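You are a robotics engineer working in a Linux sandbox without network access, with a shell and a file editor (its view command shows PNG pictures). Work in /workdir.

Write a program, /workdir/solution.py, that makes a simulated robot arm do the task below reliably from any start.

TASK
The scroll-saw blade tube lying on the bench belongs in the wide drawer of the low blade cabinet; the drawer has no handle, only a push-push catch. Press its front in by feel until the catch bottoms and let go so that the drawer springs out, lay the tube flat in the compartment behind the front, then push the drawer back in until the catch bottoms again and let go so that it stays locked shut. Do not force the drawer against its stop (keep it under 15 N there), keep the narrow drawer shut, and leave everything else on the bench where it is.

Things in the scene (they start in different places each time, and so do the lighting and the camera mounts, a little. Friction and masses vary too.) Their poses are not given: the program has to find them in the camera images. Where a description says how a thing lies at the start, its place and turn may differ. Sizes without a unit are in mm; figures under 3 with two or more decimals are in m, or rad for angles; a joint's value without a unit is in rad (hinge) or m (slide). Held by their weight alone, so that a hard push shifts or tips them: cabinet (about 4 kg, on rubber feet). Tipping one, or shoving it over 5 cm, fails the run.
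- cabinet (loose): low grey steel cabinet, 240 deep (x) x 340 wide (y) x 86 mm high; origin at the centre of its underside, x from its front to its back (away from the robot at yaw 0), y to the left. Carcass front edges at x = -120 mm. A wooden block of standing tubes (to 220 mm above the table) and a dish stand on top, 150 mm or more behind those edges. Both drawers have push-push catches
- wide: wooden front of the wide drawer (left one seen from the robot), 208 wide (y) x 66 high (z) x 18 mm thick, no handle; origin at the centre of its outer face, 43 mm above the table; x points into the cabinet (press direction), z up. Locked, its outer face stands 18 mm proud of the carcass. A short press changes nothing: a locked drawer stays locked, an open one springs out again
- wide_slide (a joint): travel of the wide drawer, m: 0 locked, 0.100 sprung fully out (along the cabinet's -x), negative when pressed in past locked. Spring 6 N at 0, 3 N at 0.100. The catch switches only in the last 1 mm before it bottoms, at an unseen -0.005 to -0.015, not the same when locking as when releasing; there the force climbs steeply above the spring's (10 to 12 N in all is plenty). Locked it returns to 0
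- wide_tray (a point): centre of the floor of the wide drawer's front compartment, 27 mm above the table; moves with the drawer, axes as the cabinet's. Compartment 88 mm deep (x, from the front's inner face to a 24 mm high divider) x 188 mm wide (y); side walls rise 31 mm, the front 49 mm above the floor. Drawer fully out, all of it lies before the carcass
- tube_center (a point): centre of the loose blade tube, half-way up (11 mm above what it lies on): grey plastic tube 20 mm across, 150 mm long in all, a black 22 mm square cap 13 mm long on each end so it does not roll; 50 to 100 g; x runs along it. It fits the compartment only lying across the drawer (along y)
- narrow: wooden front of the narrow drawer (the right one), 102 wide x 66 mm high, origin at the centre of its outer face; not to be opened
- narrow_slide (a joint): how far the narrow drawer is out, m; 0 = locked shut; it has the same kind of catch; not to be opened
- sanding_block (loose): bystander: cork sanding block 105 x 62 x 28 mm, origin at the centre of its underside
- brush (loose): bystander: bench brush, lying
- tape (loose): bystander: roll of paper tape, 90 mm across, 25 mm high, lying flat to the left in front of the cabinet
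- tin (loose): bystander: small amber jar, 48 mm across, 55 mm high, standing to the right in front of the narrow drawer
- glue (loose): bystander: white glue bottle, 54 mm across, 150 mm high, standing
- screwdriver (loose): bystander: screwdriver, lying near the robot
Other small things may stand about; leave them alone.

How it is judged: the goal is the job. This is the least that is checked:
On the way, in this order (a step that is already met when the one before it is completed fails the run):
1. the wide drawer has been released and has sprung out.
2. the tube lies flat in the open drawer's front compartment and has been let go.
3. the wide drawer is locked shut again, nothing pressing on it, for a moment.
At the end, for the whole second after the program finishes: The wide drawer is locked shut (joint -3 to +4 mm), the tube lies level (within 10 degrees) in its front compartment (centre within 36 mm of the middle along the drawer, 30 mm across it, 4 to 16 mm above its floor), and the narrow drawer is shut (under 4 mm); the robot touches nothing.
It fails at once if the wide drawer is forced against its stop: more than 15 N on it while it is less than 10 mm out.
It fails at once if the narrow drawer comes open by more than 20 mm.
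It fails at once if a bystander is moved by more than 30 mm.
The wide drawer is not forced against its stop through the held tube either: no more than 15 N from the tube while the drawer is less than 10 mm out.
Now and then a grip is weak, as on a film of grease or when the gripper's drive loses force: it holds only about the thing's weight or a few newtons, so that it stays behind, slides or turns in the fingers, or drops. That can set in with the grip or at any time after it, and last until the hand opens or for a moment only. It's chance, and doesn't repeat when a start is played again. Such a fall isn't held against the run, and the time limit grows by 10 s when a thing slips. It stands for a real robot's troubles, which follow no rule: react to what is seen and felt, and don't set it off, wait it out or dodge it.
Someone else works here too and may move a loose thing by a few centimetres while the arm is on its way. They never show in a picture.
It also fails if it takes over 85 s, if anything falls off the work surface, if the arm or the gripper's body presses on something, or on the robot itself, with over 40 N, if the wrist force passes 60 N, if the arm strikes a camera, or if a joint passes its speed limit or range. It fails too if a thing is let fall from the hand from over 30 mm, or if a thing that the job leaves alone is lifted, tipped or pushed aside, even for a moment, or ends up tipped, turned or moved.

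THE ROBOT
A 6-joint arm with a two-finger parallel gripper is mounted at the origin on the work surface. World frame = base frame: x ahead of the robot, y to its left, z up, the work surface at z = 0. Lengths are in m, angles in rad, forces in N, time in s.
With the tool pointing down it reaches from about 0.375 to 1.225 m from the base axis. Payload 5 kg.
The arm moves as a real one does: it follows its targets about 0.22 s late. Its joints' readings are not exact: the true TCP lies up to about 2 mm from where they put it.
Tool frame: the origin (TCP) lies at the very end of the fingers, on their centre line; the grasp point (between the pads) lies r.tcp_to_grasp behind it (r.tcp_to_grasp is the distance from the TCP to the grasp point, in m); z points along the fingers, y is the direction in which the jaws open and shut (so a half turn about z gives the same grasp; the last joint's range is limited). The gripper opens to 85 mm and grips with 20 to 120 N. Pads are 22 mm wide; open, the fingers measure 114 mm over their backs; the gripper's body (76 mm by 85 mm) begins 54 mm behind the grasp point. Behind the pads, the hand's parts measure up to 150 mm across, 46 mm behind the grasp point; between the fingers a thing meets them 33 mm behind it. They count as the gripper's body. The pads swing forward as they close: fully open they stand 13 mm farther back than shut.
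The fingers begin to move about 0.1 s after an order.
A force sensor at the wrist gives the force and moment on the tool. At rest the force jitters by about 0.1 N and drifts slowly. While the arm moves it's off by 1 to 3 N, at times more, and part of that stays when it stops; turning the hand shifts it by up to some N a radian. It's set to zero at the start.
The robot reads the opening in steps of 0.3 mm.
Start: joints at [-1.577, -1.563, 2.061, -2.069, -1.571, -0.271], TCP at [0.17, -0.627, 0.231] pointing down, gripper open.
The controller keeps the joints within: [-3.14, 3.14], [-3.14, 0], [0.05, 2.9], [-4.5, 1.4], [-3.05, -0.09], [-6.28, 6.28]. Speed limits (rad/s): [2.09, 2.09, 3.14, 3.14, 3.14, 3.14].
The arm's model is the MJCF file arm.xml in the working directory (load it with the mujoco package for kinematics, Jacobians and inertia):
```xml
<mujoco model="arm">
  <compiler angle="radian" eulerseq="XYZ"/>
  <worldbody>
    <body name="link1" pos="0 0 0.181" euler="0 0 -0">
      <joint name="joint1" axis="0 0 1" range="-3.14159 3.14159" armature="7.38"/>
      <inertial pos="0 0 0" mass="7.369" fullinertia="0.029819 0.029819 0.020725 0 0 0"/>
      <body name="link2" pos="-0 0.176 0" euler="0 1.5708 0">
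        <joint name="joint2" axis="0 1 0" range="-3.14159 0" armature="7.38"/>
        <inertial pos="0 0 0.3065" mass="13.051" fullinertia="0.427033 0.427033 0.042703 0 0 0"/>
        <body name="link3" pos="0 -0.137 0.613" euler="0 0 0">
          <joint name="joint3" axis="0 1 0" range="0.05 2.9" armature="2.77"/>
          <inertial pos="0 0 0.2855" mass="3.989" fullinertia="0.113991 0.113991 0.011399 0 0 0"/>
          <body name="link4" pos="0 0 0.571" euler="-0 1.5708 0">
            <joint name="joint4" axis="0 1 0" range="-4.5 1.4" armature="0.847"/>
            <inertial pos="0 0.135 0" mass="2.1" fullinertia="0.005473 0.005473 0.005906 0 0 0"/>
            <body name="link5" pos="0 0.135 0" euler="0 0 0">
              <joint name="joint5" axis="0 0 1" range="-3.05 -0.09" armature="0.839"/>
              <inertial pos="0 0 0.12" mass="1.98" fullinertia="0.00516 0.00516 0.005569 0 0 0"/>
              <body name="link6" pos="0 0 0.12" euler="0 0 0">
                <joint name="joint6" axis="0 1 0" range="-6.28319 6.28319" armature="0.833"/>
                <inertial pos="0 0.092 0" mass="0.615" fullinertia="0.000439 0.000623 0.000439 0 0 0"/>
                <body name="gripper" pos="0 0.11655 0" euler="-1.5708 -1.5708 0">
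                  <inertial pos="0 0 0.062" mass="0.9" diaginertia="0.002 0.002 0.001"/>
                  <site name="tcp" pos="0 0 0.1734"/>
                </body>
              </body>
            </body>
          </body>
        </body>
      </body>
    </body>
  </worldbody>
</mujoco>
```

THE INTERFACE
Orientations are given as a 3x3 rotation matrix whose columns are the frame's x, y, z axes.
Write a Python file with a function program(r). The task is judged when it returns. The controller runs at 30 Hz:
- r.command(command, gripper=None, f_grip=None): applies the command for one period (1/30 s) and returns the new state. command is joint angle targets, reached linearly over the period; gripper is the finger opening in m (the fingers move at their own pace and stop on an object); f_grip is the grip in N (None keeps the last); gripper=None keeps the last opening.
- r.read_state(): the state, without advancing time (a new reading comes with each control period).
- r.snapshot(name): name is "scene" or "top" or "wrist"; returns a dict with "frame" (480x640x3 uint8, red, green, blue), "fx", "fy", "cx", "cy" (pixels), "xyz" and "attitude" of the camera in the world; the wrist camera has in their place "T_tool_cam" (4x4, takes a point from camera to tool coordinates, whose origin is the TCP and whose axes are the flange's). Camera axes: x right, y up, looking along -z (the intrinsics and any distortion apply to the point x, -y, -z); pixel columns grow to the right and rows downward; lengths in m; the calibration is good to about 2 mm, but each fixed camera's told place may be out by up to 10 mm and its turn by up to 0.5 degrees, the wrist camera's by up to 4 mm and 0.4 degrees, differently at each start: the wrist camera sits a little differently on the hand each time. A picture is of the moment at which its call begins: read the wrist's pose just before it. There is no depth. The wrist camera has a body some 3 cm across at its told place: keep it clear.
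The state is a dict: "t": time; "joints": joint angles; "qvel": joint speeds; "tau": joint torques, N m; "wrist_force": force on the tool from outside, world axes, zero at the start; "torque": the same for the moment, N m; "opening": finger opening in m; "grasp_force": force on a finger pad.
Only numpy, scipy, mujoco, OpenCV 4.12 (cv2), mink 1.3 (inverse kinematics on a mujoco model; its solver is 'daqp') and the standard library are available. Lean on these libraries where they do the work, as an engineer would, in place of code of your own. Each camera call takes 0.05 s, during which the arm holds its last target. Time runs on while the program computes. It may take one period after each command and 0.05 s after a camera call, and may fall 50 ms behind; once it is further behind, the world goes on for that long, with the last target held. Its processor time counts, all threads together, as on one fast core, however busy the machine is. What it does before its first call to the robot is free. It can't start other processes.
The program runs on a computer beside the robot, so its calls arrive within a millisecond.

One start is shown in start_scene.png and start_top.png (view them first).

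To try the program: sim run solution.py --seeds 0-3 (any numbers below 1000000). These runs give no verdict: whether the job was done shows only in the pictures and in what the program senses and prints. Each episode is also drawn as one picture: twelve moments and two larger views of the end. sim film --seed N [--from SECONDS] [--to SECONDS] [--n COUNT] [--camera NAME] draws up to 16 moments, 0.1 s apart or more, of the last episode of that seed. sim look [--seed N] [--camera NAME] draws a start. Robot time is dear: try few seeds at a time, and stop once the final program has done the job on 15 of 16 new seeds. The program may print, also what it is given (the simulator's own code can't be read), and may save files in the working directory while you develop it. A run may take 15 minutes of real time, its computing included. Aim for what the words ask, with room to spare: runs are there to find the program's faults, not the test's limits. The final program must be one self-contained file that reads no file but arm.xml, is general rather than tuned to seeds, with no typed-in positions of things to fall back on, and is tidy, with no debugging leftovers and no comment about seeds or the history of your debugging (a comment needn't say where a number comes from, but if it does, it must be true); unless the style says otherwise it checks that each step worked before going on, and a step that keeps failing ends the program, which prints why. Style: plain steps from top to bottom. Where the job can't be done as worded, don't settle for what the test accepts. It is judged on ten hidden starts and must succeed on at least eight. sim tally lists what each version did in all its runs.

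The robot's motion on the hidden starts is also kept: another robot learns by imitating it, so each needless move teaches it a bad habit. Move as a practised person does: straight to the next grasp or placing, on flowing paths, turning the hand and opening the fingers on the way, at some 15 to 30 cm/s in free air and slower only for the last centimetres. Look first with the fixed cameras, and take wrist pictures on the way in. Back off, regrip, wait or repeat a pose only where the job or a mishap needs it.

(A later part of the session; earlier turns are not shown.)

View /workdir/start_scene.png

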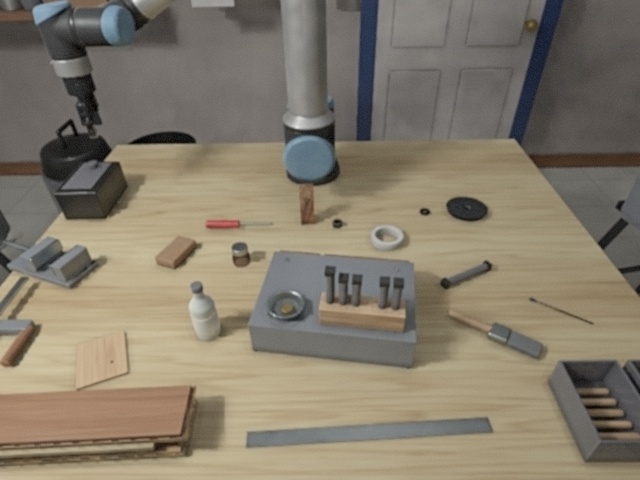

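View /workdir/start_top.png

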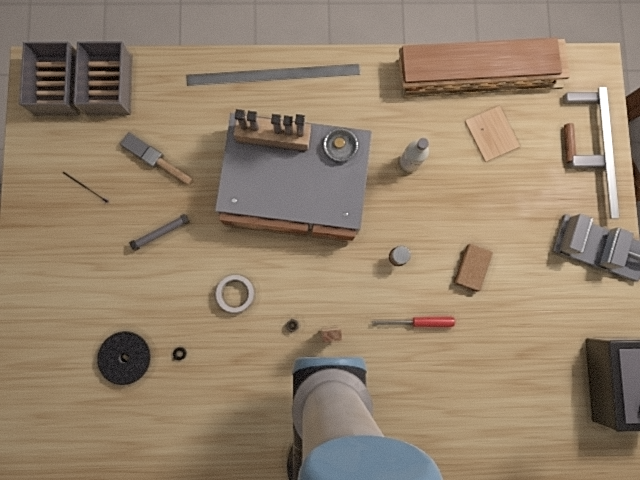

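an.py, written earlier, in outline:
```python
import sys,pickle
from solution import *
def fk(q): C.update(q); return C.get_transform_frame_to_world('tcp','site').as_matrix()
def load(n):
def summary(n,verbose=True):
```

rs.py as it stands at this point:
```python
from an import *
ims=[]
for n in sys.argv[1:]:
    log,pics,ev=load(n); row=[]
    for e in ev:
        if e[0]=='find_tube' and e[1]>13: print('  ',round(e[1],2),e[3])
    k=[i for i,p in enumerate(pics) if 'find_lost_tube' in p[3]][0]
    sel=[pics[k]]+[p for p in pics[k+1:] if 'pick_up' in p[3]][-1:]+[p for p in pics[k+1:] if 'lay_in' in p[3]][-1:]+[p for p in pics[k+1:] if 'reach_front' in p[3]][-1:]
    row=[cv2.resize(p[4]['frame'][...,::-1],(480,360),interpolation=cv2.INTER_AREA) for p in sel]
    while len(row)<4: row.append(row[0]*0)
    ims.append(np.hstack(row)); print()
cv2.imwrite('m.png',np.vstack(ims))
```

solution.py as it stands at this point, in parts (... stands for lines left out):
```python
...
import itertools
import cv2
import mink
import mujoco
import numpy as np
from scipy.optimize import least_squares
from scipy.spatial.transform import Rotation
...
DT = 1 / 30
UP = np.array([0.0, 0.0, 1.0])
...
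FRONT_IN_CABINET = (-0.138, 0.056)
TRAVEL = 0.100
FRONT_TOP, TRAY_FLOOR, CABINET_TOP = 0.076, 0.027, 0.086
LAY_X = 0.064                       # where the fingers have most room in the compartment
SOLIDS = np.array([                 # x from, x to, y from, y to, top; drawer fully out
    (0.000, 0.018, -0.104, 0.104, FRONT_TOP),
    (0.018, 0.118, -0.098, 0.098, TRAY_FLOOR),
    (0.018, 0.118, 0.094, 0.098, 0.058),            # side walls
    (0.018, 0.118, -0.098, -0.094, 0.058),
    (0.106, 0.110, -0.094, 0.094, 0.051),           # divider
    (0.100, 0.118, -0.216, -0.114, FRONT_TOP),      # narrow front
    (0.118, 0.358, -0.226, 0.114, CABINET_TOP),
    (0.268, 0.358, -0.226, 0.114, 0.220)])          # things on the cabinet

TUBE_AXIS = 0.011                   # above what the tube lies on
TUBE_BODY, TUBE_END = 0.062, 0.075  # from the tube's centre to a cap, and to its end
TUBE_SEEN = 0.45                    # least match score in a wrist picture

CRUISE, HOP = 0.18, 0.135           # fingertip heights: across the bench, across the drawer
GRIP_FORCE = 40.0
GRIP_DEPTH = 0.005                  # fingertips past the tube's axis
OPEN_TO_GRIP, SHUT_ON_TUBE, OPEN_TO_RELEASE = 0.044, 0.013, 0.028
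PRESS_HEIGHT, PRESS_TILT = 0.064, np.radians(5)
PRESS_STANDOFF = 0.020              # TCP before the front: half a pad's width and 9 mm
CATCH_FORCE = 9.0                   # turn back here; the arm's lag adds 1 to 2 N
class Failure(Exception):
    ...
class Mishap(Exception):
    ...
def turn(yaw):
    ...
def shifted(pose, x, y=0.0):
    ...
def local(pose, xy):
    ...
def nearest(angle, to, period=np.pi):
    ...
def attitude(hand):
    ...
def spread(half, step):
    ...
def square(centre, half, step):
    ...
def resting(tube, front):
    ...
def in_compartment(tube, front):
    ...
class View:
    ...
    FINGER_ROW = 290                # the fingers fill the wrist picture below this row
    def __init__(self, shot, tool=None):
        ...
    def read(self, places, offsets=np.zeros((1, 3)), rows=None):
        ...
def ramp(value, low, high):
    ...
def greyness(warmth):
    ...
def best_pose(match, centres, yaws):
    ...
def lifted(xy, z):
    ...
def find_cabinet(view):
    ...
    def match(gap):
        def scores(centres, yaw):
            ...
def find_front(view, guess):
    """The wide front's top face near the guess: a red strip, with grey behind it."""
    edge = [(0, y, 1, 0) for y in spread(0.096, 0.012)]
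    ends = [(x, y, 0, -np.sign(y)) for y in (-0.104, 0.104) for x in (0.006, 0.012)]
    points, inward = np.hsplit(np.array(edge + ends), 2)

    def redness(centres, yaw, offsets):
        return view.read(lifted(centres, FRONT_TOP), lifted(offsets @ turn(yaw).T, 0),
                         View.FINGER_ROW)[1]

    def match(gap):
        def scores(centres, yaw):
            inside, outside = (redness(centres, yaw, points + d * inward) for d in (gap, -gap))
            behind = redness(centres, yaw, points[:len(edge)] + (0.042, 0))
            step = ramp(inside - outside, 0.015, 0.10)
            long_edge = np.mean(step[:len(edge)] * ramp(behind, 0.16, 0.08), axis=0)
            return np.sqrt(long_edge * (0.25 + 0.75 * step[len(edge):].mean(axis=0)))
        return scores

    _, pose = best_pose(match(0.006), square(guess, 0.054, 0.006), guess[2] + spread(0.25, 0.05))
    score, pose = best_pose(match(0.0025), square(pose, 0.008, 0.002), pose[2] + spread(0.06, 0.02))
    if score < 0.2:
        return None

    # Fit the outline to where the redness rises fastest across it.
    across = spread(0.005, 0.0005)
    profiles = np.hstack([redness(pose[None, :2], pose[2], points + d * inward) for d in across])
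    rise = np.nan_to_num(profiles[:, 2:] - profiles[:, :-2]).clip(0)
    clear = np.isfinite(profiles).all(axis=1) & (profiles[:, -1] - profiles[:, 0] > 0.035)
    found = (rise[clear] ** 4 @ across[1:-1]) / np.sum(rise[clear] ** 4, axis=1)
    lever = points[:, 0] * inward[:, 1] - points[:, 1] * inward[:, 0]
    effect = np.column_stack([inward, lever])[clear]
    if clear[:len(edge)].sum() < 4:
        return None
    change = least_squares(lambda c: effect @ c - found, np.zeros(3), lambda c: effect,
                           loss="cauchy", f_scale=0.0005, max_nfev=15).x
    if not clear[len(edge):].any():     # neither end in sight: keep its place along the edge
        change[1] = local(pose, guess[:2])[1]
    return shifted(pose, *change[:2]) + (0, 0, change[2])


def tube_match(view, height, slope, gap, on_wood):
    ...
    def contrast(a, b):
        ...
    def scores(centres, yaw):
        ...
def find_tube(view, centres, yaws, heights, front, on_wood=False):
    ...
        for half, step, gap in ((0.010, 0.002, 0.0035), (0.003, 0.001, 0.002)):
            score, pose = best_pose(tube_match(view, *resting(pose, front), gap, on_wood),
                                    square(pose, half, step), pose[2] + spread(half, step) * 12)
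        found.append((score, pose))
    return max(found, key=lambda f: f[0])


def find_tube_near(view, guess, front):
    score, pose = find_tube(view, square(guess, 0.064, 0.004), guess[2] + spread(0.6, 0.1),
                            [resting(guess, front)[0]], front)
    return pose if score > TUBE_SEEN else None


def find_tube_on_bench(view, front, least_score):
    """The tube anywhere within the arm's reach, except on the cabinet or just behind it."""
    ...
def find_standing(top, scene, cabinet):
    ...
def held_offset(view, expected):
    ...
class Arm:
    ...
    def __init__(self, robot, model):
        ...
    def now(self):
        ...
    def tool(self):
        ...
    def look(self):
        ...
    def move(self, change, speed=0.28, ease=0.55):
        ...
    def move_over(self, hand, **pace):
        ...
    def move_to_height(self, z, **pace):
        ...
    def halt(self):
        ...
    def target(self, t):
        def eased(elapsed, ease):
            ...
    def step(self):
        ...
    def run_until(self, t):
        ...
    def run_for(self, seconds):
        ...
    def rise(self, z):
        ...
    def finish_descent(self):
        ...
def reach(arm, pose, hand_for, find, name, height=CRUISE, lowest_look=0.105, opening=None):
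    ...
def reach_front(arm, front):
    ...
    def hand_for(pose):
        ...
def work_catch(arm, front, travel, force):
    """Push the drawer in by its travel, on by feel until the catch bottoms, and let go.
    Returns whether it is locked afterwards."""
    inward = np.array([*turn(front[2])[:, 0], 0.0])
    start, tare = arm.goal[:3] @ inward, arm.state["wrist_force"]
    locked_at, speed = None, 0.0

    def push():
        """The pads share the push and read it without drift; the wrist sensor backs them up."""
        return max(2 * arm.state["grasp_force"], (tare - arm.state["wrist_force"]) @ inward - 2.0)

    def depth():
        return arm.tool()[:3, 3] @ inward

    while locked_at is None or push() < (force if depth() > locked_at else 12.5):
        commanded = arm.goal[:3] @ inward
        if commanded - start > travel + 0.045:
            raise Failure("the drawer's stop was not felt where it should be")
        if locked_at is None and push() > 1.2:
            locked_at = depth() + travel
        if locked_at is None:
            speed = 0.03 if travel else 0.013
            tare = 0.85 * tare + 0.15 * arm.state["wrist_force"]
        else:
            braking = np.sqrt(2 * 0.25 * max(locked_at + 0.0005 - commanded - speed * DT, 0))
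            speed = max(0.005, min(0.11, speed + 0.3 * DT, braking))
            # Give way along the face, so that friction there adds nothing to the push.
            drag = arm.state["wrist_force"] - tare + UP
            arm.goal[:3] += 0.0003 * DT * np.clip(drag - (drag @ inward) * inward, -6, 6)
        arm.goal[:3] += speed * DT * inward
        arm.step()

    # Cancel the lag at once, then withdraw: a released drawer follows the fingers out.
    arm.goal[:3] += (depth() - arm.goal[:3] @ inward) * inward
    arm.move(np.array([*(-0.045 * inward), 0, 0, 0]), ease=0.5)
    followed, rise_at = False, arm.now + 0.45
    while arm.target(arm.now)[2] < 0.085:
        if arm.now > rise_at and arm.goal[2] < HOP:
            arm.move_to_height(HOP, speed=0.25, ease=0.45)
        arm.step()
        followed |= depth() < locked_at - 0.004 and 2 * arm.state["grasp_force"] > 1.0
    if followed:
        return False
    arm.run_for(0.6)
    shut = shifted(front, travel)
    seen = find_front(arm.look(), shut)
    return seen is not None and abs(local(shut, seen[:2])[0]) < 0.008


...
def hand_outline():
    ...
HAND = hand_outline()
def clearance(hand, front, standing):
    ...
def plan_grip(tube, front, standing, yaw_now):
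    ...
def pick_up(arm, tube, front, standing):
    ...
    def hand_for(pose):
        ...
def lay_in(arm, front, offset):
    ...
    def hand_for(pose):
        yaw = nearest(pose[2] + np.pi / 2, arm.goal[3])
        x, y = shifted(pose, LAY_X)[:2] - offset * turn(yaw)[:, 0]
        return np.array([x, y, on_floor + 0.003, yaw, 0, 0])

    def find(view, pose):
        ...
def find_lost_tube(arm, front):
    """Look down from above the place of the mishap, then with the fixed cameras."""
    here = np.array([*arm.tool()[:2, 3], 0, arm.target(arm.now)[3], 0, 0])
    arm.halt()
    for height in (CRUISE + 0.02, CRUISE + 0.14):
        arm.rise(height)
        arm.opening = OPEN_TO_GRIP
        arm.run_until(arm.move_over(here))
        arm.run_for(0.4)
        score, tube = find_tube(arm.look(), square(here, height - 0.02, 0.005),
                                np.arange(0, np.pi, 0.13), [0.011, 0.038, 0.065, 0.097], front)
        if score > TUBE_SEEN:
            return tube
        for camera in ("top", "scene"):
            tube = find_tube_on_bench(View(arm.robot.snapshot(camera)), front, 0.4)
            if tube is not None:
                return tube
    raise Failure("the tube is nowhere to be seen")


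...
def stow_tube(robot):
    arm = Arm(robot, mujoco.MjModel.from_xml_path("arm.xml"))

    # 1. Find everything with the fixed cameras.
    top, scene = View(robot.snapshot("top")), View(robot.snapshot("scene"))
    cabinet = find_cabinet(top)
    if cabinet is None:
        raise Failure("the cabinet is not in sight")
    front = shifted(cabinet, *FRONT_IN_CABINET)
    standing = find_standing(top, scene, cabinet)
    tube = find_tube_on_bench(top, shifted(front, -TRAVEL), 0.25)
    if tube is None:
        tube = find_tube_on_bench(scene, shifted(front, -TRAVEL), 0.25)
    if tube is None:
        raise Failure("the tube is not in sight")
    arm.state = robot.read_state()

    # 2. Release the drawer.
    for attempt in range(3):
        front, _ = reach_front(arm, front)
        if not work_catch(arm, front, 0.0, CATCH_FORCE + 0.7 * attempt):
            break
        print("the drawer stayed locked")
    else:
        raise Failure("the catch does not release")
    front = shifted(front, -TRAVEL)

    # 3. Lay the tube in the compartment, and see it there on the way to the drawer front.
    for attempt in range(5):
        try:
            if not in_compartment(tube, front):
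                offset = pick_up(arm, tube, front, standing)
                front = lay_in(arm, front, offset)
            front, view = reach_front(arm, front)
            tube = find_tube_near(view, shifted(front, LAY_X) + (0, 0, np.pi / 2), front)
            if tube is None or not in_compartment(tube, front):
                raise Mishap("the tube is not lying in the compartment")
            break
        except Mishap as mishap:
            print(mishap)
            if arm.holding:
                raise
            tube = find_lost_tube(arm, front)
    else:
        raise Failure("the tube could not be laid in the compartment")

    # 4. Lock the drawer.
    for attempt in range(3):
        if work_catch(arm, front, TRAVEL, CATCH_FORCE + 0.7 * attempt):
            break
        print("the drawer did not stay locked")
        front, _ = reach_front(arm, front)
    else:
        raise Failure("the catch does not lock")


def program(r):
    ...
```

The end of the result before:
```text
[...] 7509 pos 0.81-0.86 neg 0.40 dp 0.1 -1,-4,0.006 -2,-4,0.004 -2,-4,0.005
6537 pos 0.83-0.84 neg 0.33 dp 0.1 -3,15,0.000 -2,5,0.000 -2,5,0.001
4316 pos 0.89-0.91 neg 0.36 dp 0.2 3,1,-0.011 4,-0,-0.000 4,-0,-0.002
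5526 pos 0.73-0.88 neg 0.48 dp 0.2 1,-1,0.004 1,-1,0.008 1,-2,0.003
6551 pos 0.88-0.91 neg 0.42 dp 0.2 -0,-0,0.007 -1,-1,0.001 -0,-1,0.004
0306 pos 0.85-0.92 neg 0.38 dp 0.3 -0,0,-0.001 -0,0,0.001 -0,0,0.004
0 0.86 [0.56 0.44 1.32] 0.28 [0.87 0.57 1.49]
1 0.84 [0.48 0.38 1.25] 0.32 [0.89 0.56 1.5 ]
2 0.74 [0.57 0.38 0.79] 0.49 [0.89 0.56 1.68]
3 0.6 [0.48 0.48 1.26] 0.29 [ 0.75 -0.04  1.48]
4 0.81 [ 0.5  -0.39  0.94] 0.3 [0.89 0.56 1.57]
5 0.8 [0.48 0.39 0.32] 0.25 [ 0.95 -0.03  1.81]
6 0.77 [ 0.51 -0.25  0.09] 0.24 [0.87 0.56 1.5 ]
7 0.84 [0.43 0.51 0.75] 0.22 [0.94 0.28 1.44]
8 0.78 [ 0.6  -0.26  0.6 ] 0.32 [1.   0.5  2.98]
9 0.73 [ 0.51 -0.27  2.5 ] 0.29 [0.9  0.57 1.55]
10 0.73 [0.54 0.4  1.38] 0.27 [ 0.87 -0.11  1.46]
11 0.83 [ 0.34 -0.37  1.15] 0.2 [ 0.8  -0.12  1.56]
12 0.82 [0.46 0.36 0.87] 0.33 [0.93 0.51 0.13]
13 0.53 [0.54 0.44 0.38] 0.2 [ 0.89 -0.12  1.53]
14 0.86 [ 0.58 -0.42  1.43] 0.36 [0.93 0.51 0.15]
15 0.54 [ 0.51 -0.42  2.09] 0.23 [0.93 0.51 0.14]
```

```bash
cd /workdir; cat > t11.py <<'E'
from an import *
log,pics,ev=load('old/run_2117697248.pkl'); f=shifted([e for e in ev if e[0]=='reach_front'][0][3],-.1); ims=[]
print([(round(e[1],1),e[3]) for e in ev if e[0] in('held_offset','find_front') and e[1]>20])
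for p in pics:
    if 'lay_in' in p[3]:
        v=View(p[4],fk(p[2])); w=find_front(v,shifted(f,.01,.015)+(0,0,.03)); im=p[4]['frame'][...,::-1].copy()
        for pose,c in((f,(0,255,0)),(w,(0,0,255))):
            for y in spread(.104,.008):
                q=v.projection@(np.array([*shifted(pose,0,y)[:2],.076])-v.origin); cv2.circle(im,(int(q[0]/q[2]),int(q[1]/q[2])),2,c,-1)
        ims.append(im)
cv2.imwrite('m.png',np.vstack([np.hstack(ims[i:i+3]) for i in (0,3,6)]))
E
python t11.py
```

View /workdir/m.png

```text
[(23.2, np.float64(0.028)), (23.2, array([0.4093, 0.1695, 0.1007])), (23.5, np.float64(0.028)), (23.5, array([0.4094, 0.169 , 0.1   ])), (23.7, np.float64(0.028)), (23.7, array([0.408 , 0.1796, 0.1793])), (24.6, np.float64(0.028)), (24.6, array([0.4039, 0.1854, 0.2408])), (24.9, np.float64(0.028)), (24.9, None), (25.1, np.float64(0.028)), (25.1, None), (25.6, np.float64(0.028)), (25.6, None), (25.8, np.float64(0.028)), (25.8, None), (26.1, np.float64(0.028)), (26.1, None)]
```

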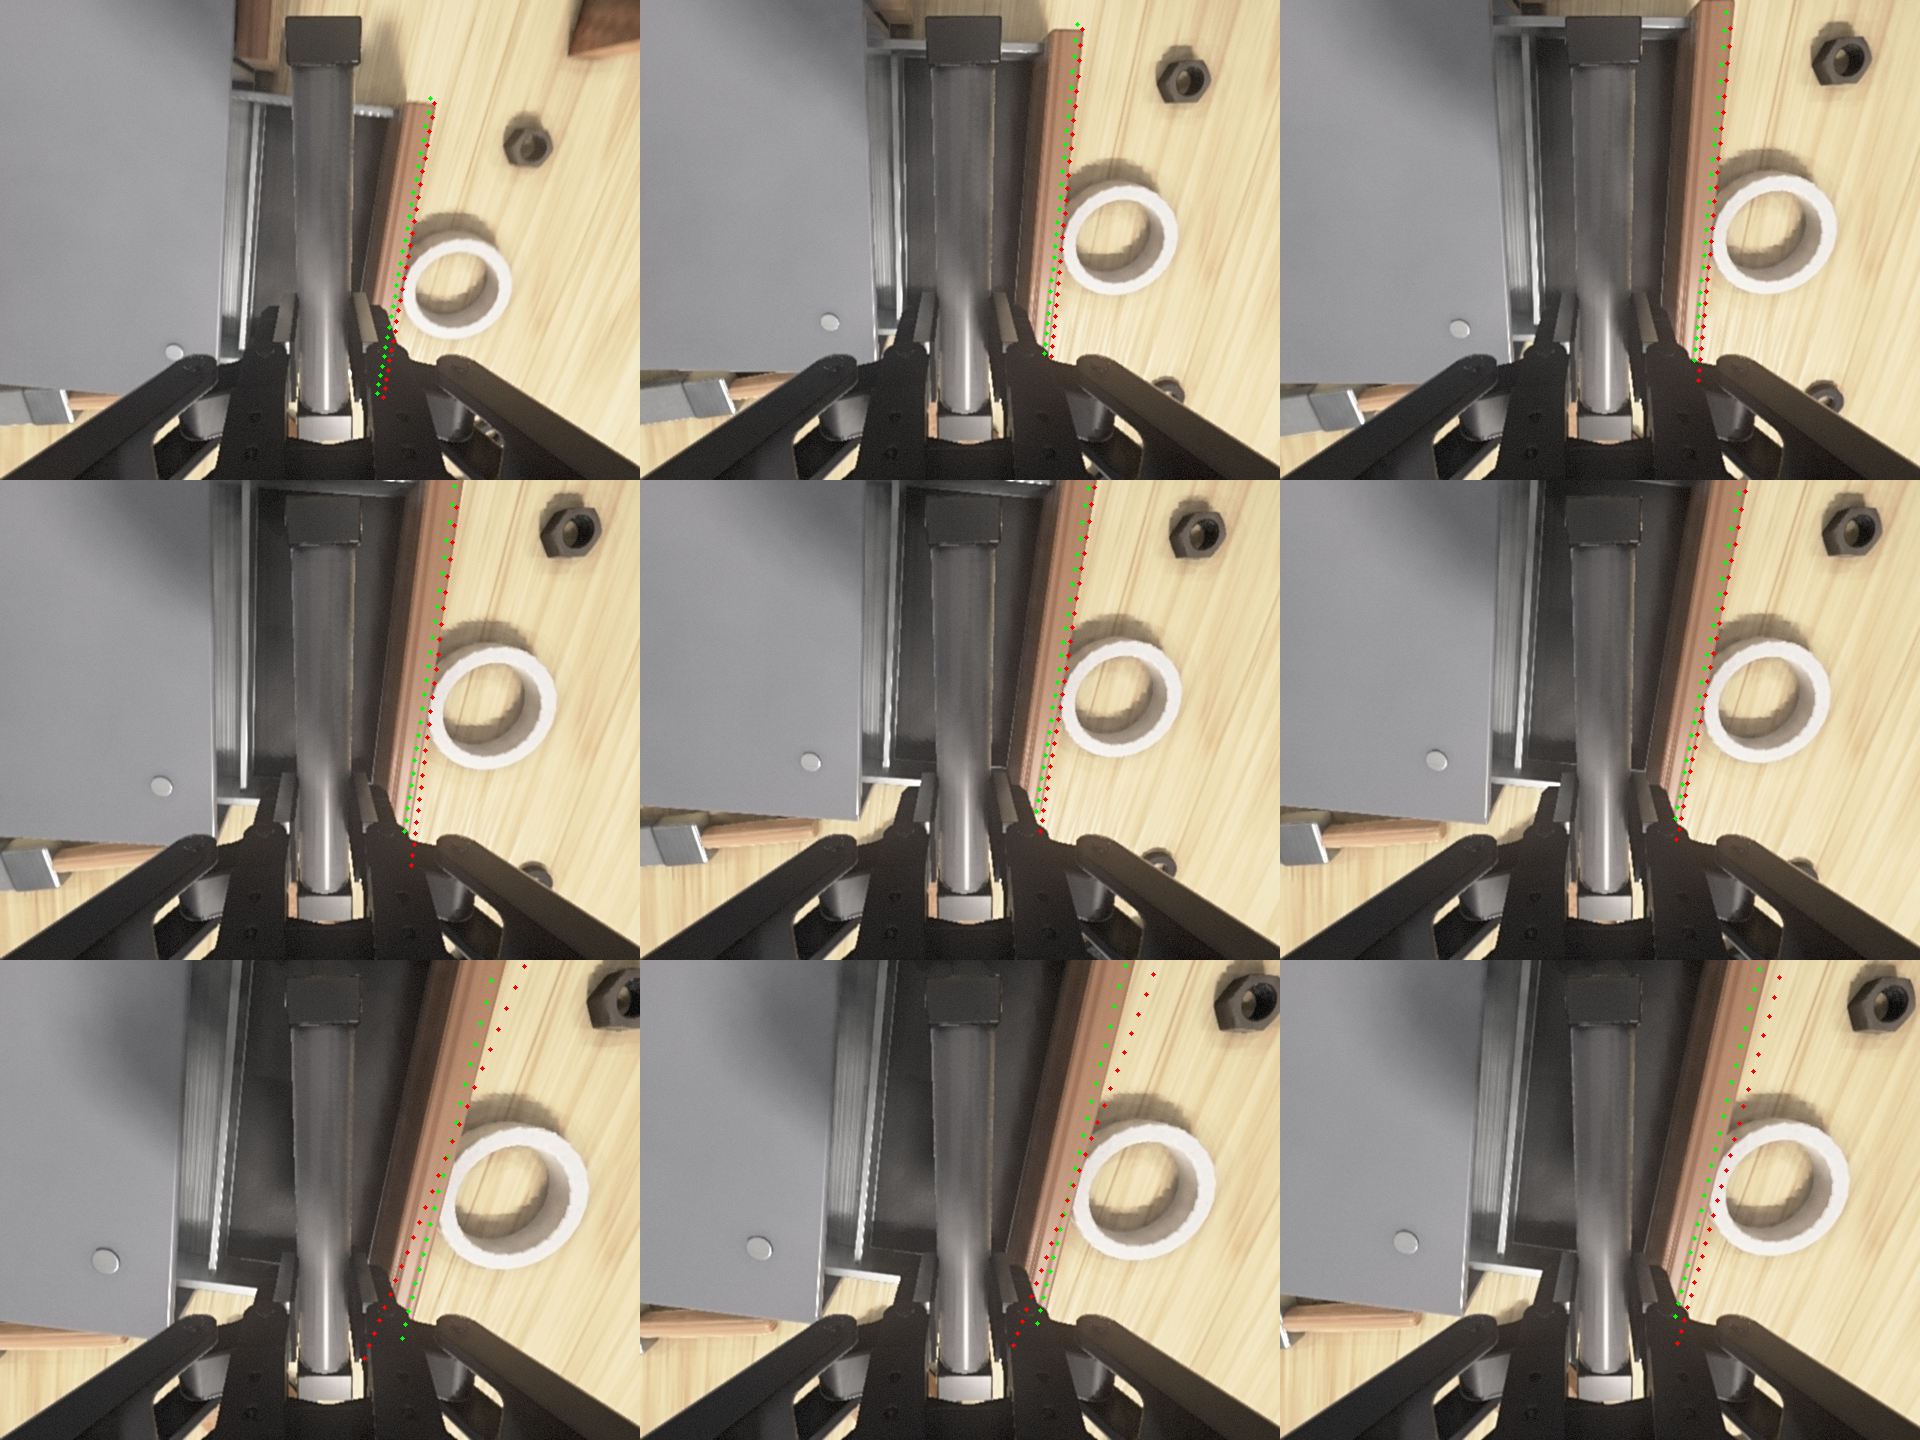

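```bash
cd /workdir; python - <<'E'
s=open('solution.py').read()
def rep(a,b):
    global s
    assert s.count(a)==1,(s.count(a),a); s=s.replace(a,b)
rep("step = ramp(inside - outside, 0.015, 0.10)","step = ramp(inside - outside, 0.015, 0.10) * ramp(inside, 0.15, 0.21)")
rep("+ (0.042, 0))","+ (0.05, 0))")
rep("    clear = np.isfinite(profiles).all(axis=1) & (profiles[:, -1] - profiles[:, 0] > 0.035)","    clear = (np.isfinite(profiles).all(axis=1) & (profiles[:, -1] > 0.18)\n             & (profiles[:, -1] - profiles[:, 0] > 0.035))")
open('solution.py','w').write(s)
E
cat > t12.py <<'E'
import solution,inspect,glob
from an import *
src=inspect.getsource(find_front).replace("    if score < 0.2:","    SC.append(score)\n    if score < 0.2:"); solution.SC=[]
exec(src,solution.__dict__)
rng=np.random.default_rng(0)
for n in sorted(glob.glob('old/run_*')+glob.glob('data/run_*')):
    log,pics,ev=load(n); f0=[e for e in ev if e[0]=='reach_front'][0][3]; f1=shifted(f0,-.1); solution.SC.clear(); err=[]; none=0; wrong=[]
    for e in [e for e in ev if e[0]=='find_front']:
        p=min(pics,key=lambda p:abs(p[1]+.05-e[1])); v=View(p[4],fk(p[2]))
        f=f1 if e[3] is None or local(f0,e[3][:2])[0]<-.05 else f0
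        for k in range(3):
            g=shifted(f,rng.uniform(-.03,.03),0 if 'lay_in' in p[3] else rng.uniform(-.03,.03))+(0,0,rng.uniform(-.15,.15))
            w=solution.find_front(v,g)
            if w is None: none+=1
            else: err.append([*local(f,w[:2])*1e3,(w[2]-f[2])*57.3])
        w=find_front(v,f0 if f is f1 else f1)
        if w is not None: wrong.append((p[3][0],local(f0,w[:2]).round(3)))
    print(n[-8:-4],'min score %.2f'%min(solution.SC),'none',none,'maxerr',np.abs(err).max(0).round(1),'wrong-state hits',wrong)
E
python t12.py
```

```text
8107 min score 0.54 none 0 maxerr [1.7 4.4 0.4] wrong-state hits []
7167 min score 0.44 none 0 maxerr [1.4 1.3 0.8] wrong-state hits []
7248 min score 0.31 none 0 maxerr [7.8 2.8 1.4] wrong-state hits []
7777 min score 0.44 none 0 maxerr [1.6 2.  0.7] wrong-state hits []
7972 min score 0.54 none 0 maxerr [1.6 4.3 0.4] wrong-state hits []
8140 min score 0.54 none 0 maxerr [0.5 0.3 0.2] wrong-state hits []
4415 min score 0.48 none 0 maxerr [1.8 4.9 1.3] wrong-state hits []
7789 min score 0.54 none 0 maxerr [1.7 4.4 0.4] wrong-state hits [('reach_front', array([-0.014, -0.058]))]
4628 min score 0.58 none 0 maxerr [3.5 1.4 0.4] wrong-state hits []
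6938 min score 0.44 none 0 maxerr [1.4 1.3 0.8] wrong-state hits []
6108 min score 0.55 none 0 maxerr [3.  1.9 0.6] wrong-state hits []
7509 min score 0.54 none 0 maxerr [1.7 4.3 0.4] wrong-state hits []
6537 min score 0.45 none 0 maxerr [ 2.1 10.1  0.1] wrong-state hits []
4316 min score 0.54 none 0 maxerr [3.6 1.4 1.3] wrong-state hits []
5526 min score 0.50 none 0 maxerr [1.8 1.6 0.9] wrong-state hits []
6551 min score 0.46 none 0 maxerr [ 0.5 11.3  0.3] wrong-state hits []
0306 min score 0.56 none 0 maxerr [0.5 0.3 0.2] wrong-state hits []
```

```bash
cd /workdir; sed -i 's/abs(local(shut, seen\[:2\])\[0\]) < 0.008/np.linalg.norm(seen[:2] - shut[:2]) < 0.008/' solution.py
cat > t11.py <<'E'
from an import *
import glob
ims=[]
for n in glob.glob('old/*6537.pkl')+glob.glob('old/*6551.pkl'):
  log,pics,ev=load(n); f=shifted([e for e in ev if e[0]=='reach_front'][0][3],-.1)
  for p in pics:
    if 'lay_in' in p[3]:
        v=View(p[4],fk(p[2])); w=find_front(v,f); im=p[4]['frame'][...,::-1].copy(); print(local(f,w[:2]),[local(f,find_front(v,f+(d,0,d*5))[:2]) for d in(-.02,-.01,.013)])
        for pose,c in((f,(0,255,0)),(w,(0,0,255))):
            for y in spread(.104,.008):
                q=v.projection@(np.array([*shifted(pose,0,y)[:2],.076])-v.origin); cv2.circle(im,(int(q[0]/q[2]),int(q[1]/q[2])),2,c,-1)
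        ims.append(im)
cv2.imwrite('m.png',np.vstack([np.hstack(ims[i:i+3]) for i in (0,3)]))
E
python t11.py
```

View /workdir/m.png

```text
[-0.0011  0.    ] [array([-0.0015, -0.0014]), array([-0.001, -0.001]), array([-0.0013,  0.0012])]
[-0.0017  0.005 ] [array([-0.0017,  0.005 ]), array([-0.0017,  0.005 ]), array([-0.0017,  0.005 ])]
[-0.0019  0.0051] [array([-0.0019,  0.0051]), array([-0.0019,  0.0051]), array([-0.0019,  0.0051])]
[-0.0002 -0.0004] [array([-0.0003, -0.0003]), array([-0.0003, -0.0003]), array([-0.0002, -0.0003])]
[-0.0005 -0.0005] [array([-0.0005, -0.0005]), array([-0.0005, -0.0005]), array([-0.0005, -0.0005])]
[-0.0004 -0.0005] [array([-0.0004, -0.0005]), array([-0.0004, -0.0006]), array([-0.0004, -0.0006])]
```

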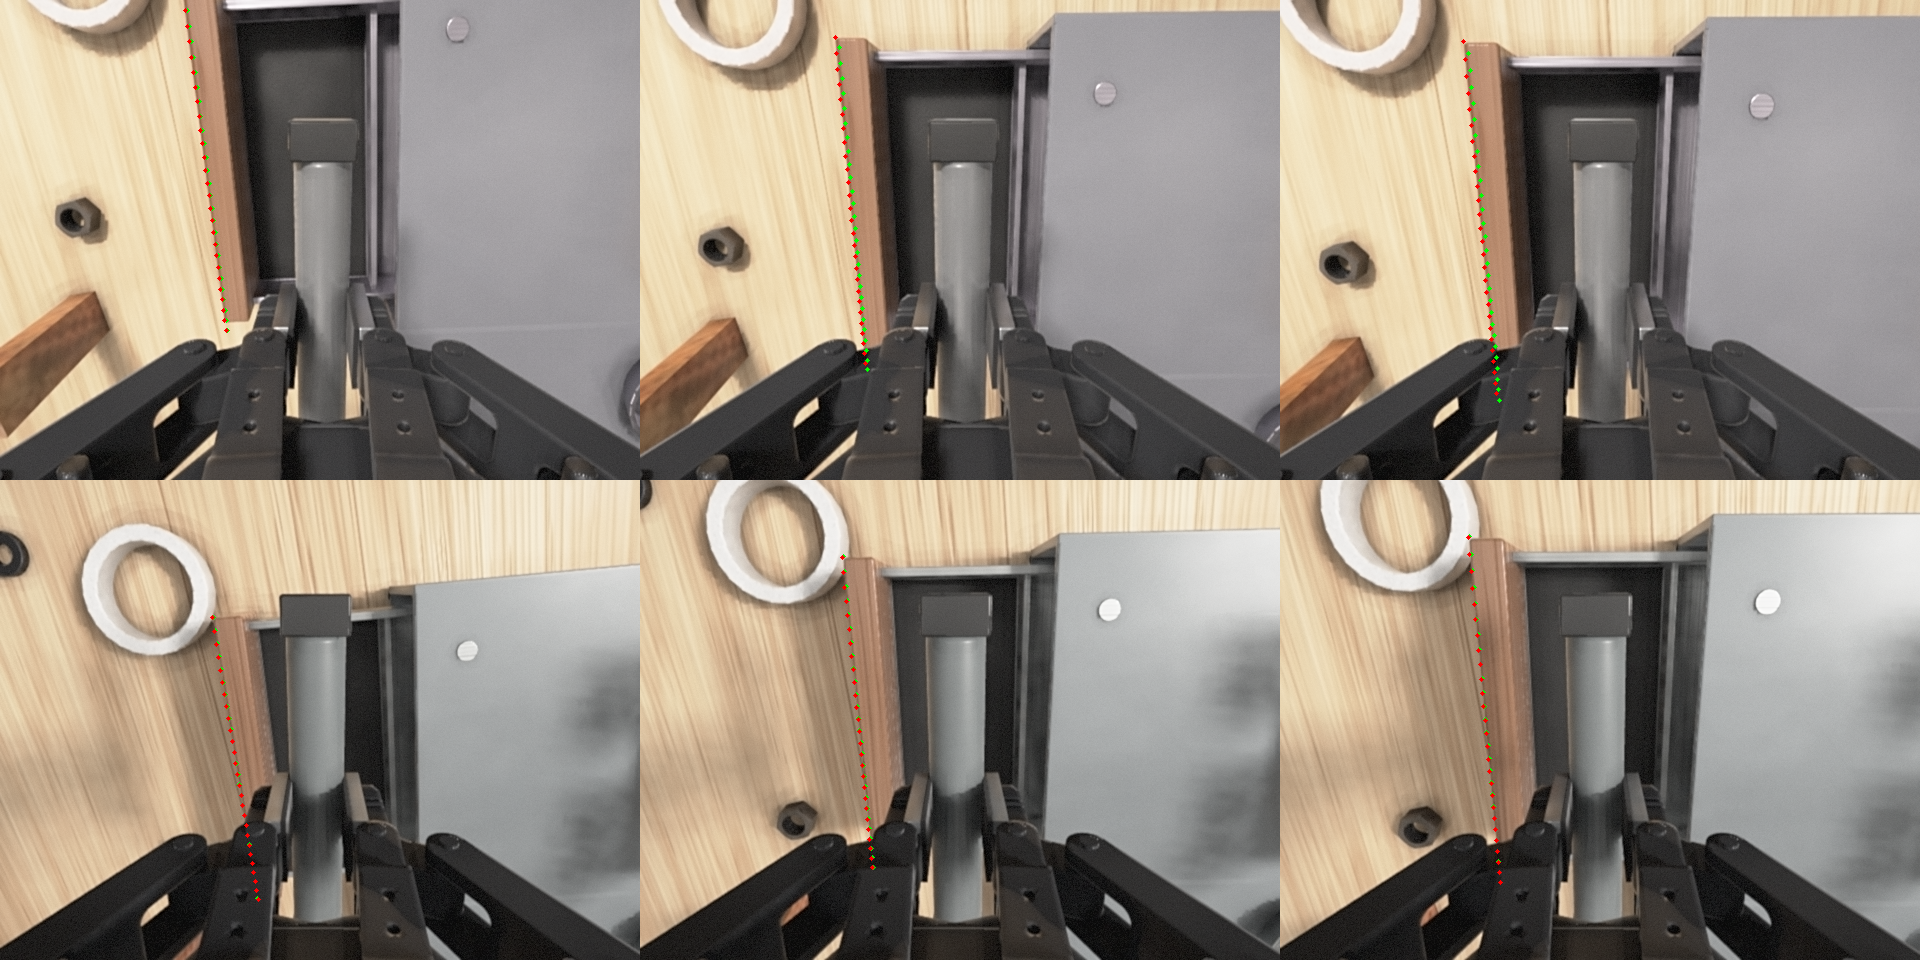

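```bash
cd /workdir; python - <<'E'
s=open('solution.py').read()
def rep(a,b):
    global s
    assert s.count(a)==1,(s.count(a),a); s=s.replace(a,b)
rep("TUBE_SEEN = 0.45                    # least match score in a wrist picture","TUBE_LIKELY, TUBE_SURE = 0.35, 0.5  # match scores")
rep("return pose if score > TUBE_SEEN else None","return pose if score > TUBE_LIKELY else None")
rep("    for height in (CRUISE + 0.02, CRUISE + 0.14):","    for height, least_score in ((CRUISE + 0.02, TUBE_SURE), (CRUISE + 0.12, TUBE_LIKELY)):")
rep("        if score > TUBE_SEEN:","        if score > least_score:")
rep("front, 0.4)","front, TUBE_SURE)")
s=s.replace("shifted(front, -TRAVEL), 0.25)","shifted(front, -TRAVEL), TUBE_LIKELY)")
rep("on_floor + 0.003, yaw","on_floor + 0.0045, yaw")
rep("def find_tube_near(view, guess, front):\n",'def find_tube_near(view, guess, front):\n    """The tube within a few centimetres of where it is thought to be."""\n')
open('solution.py','w').write(s)
E
(cat solution.py wrap.py inj3.py; echo "_P=(.16,-.15)") > dev.py; sim run dev.py --seeds 9
(cat solution.py wrap.py inj3.py; echo "_P=(.07,-.03)") > dev.py; sim run dev.py --seeds 6;  python an.py q $(ls -tr data/run_*); python rs.py $(ls -tr data/run_*)
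```

View /workdir/m.png

```text
seed 9: ran (33.7 s, 0.28 s of it while the program computed)
  peaks (forces smoothed over 0.04 s; joint_speed as a share of its limit): {'wrist_N': 17.09, 'joint_speed': 0.51}; upsets: ['tube was moved 22 mm at 11.0 s']
  printed:
    the tube slipped out of the fingers
    done: the tube is in the drawer and the drawer is locked
    data/run_9642637315.pkl
seed 9 drawn, picture: /workdir/pics/film_35_9.png
1 run
seed 6: ran (36.56 s, 0.57 s of it while the program computed)
  peaks (forces smoothed over 0.04 s; joint_speed as a share of its limit): {'wrist_N': 12.21, 'joint_speed': 0.46}
  printed:
    the tube slipped out of the fingers
    the tube slipped out of the fingers
    done: the tube is in the drawer and the drawer is locked
    data/run_1052180381.pkl
seed 6 drawn, picture: /workdir/pics/film_36_6.png
1 run
data/run_9642637315.pkl
  catch 5.1-9.1 -> False padpeak 10.9 at 8.3 wrist there [-11.   -1.3   2.1] max|F| 11.3
  pick_up 9.1-13.0 0.0 maxdF [ 2.   3.1 11.7] zmin 0.0063
  lay_in 15.4-15.6 EXC maxdF [3.4 2.8 2. ] zmin 0.1727
  pick_up 16.7-19.8 0.014 maxdF [ 4.3  3.3 14.4] zmin 0.0063
  lay_in 19.8-23.9 [0.4095 0.1688 0.0966] maxdF [ 3.9  0.8 14.9] zmin 0.0335
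  catch 26.9-32.4 -> True padpeak 10.4 at 31.0 wrist there [-9.3 -0.9  1.6] max|F| 9.6
data/run_1052180381.pkl
  catch 4.5-8.8 -> False padpeak 10.2 at 8.1 wrist there [-9.8  0.1  1.5] max|F| 9.9
  pick_up 8.8-12.2 0.0 maxdF [3.7 2.8 9.9] zmin 0.0077
  lay_in 14.4-14.6 EXC maxdF [2.4 2.5 1.7] zmin 0.1378
  pick_up 15.6-18.8 0.0 maxdF [2.  1.3 6. ] zmin 0.0870
  lay_in 18.8-19.3 EXC maxdF [2.  1.7 5. ] zmin 0.0870
  pick_up 20.6-23.2 0.0 maxdF [2.4 1.8 4.9] zmin 0.0879
  lay_in 23.2-26.8 [ 0.3998  0.0384 -0.0347] maxdF [ 2.6  1.4 11. ] zmin 0.0336
  catch 29.8-35.3 -> True padpeak 9.9 at 33.8 wrist there [-9.3 -0.4  1.6] max|F| 9.4
   16.73 (np.float32(0.75381994), array([ 0.4685, -0.0679,  2.0912]))
   17.72 (np.float32(0.60624063), array([ 0.468 , -0.0669,  2.0958]))
   17.97 (np.float32(0.61377525), array([ 0.4685, -0.0664,  2.0935]))
   18.22 (np.float32(0.5619888), array([ 0.4687, -0.0663,  2.0993]))
   18.47 (np.float32(0.5123271), array([ 0.4687, -0.0664,  2.0991]))
   26.85 (np.float32(0.78139687), array([0.4747, 0.1747, 1.675 ]))

   15.6 (np.float32(0.5602733), array([0.4505, 0.0083, 0.0166]))
   16.41 (np.float32(0.5752314), array([ 0.4642,  0.0089, -0.0104]))
   17.29 (np.float32(0.5780055), array([ 0.464 ,  0.0089, -0.0095]))
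   17.54 (np.float32(0.48942605), array([0.4505, 0.0082, 0.0154]))
   20.59 (np.float32(0.58032197), array([0.4496, 0.0076, 0.0681]))
   21.54 (np.float32(0.6737257), array([0.4643, 0.0091, 0.0408]))
   21.79 (np.float32(0.64130414), array([0.4642, 0.0091, 0.043 ]))
   29.77 (np.float32(0.9006735), array([0.4648, 0.0356, 1.5379]))
```

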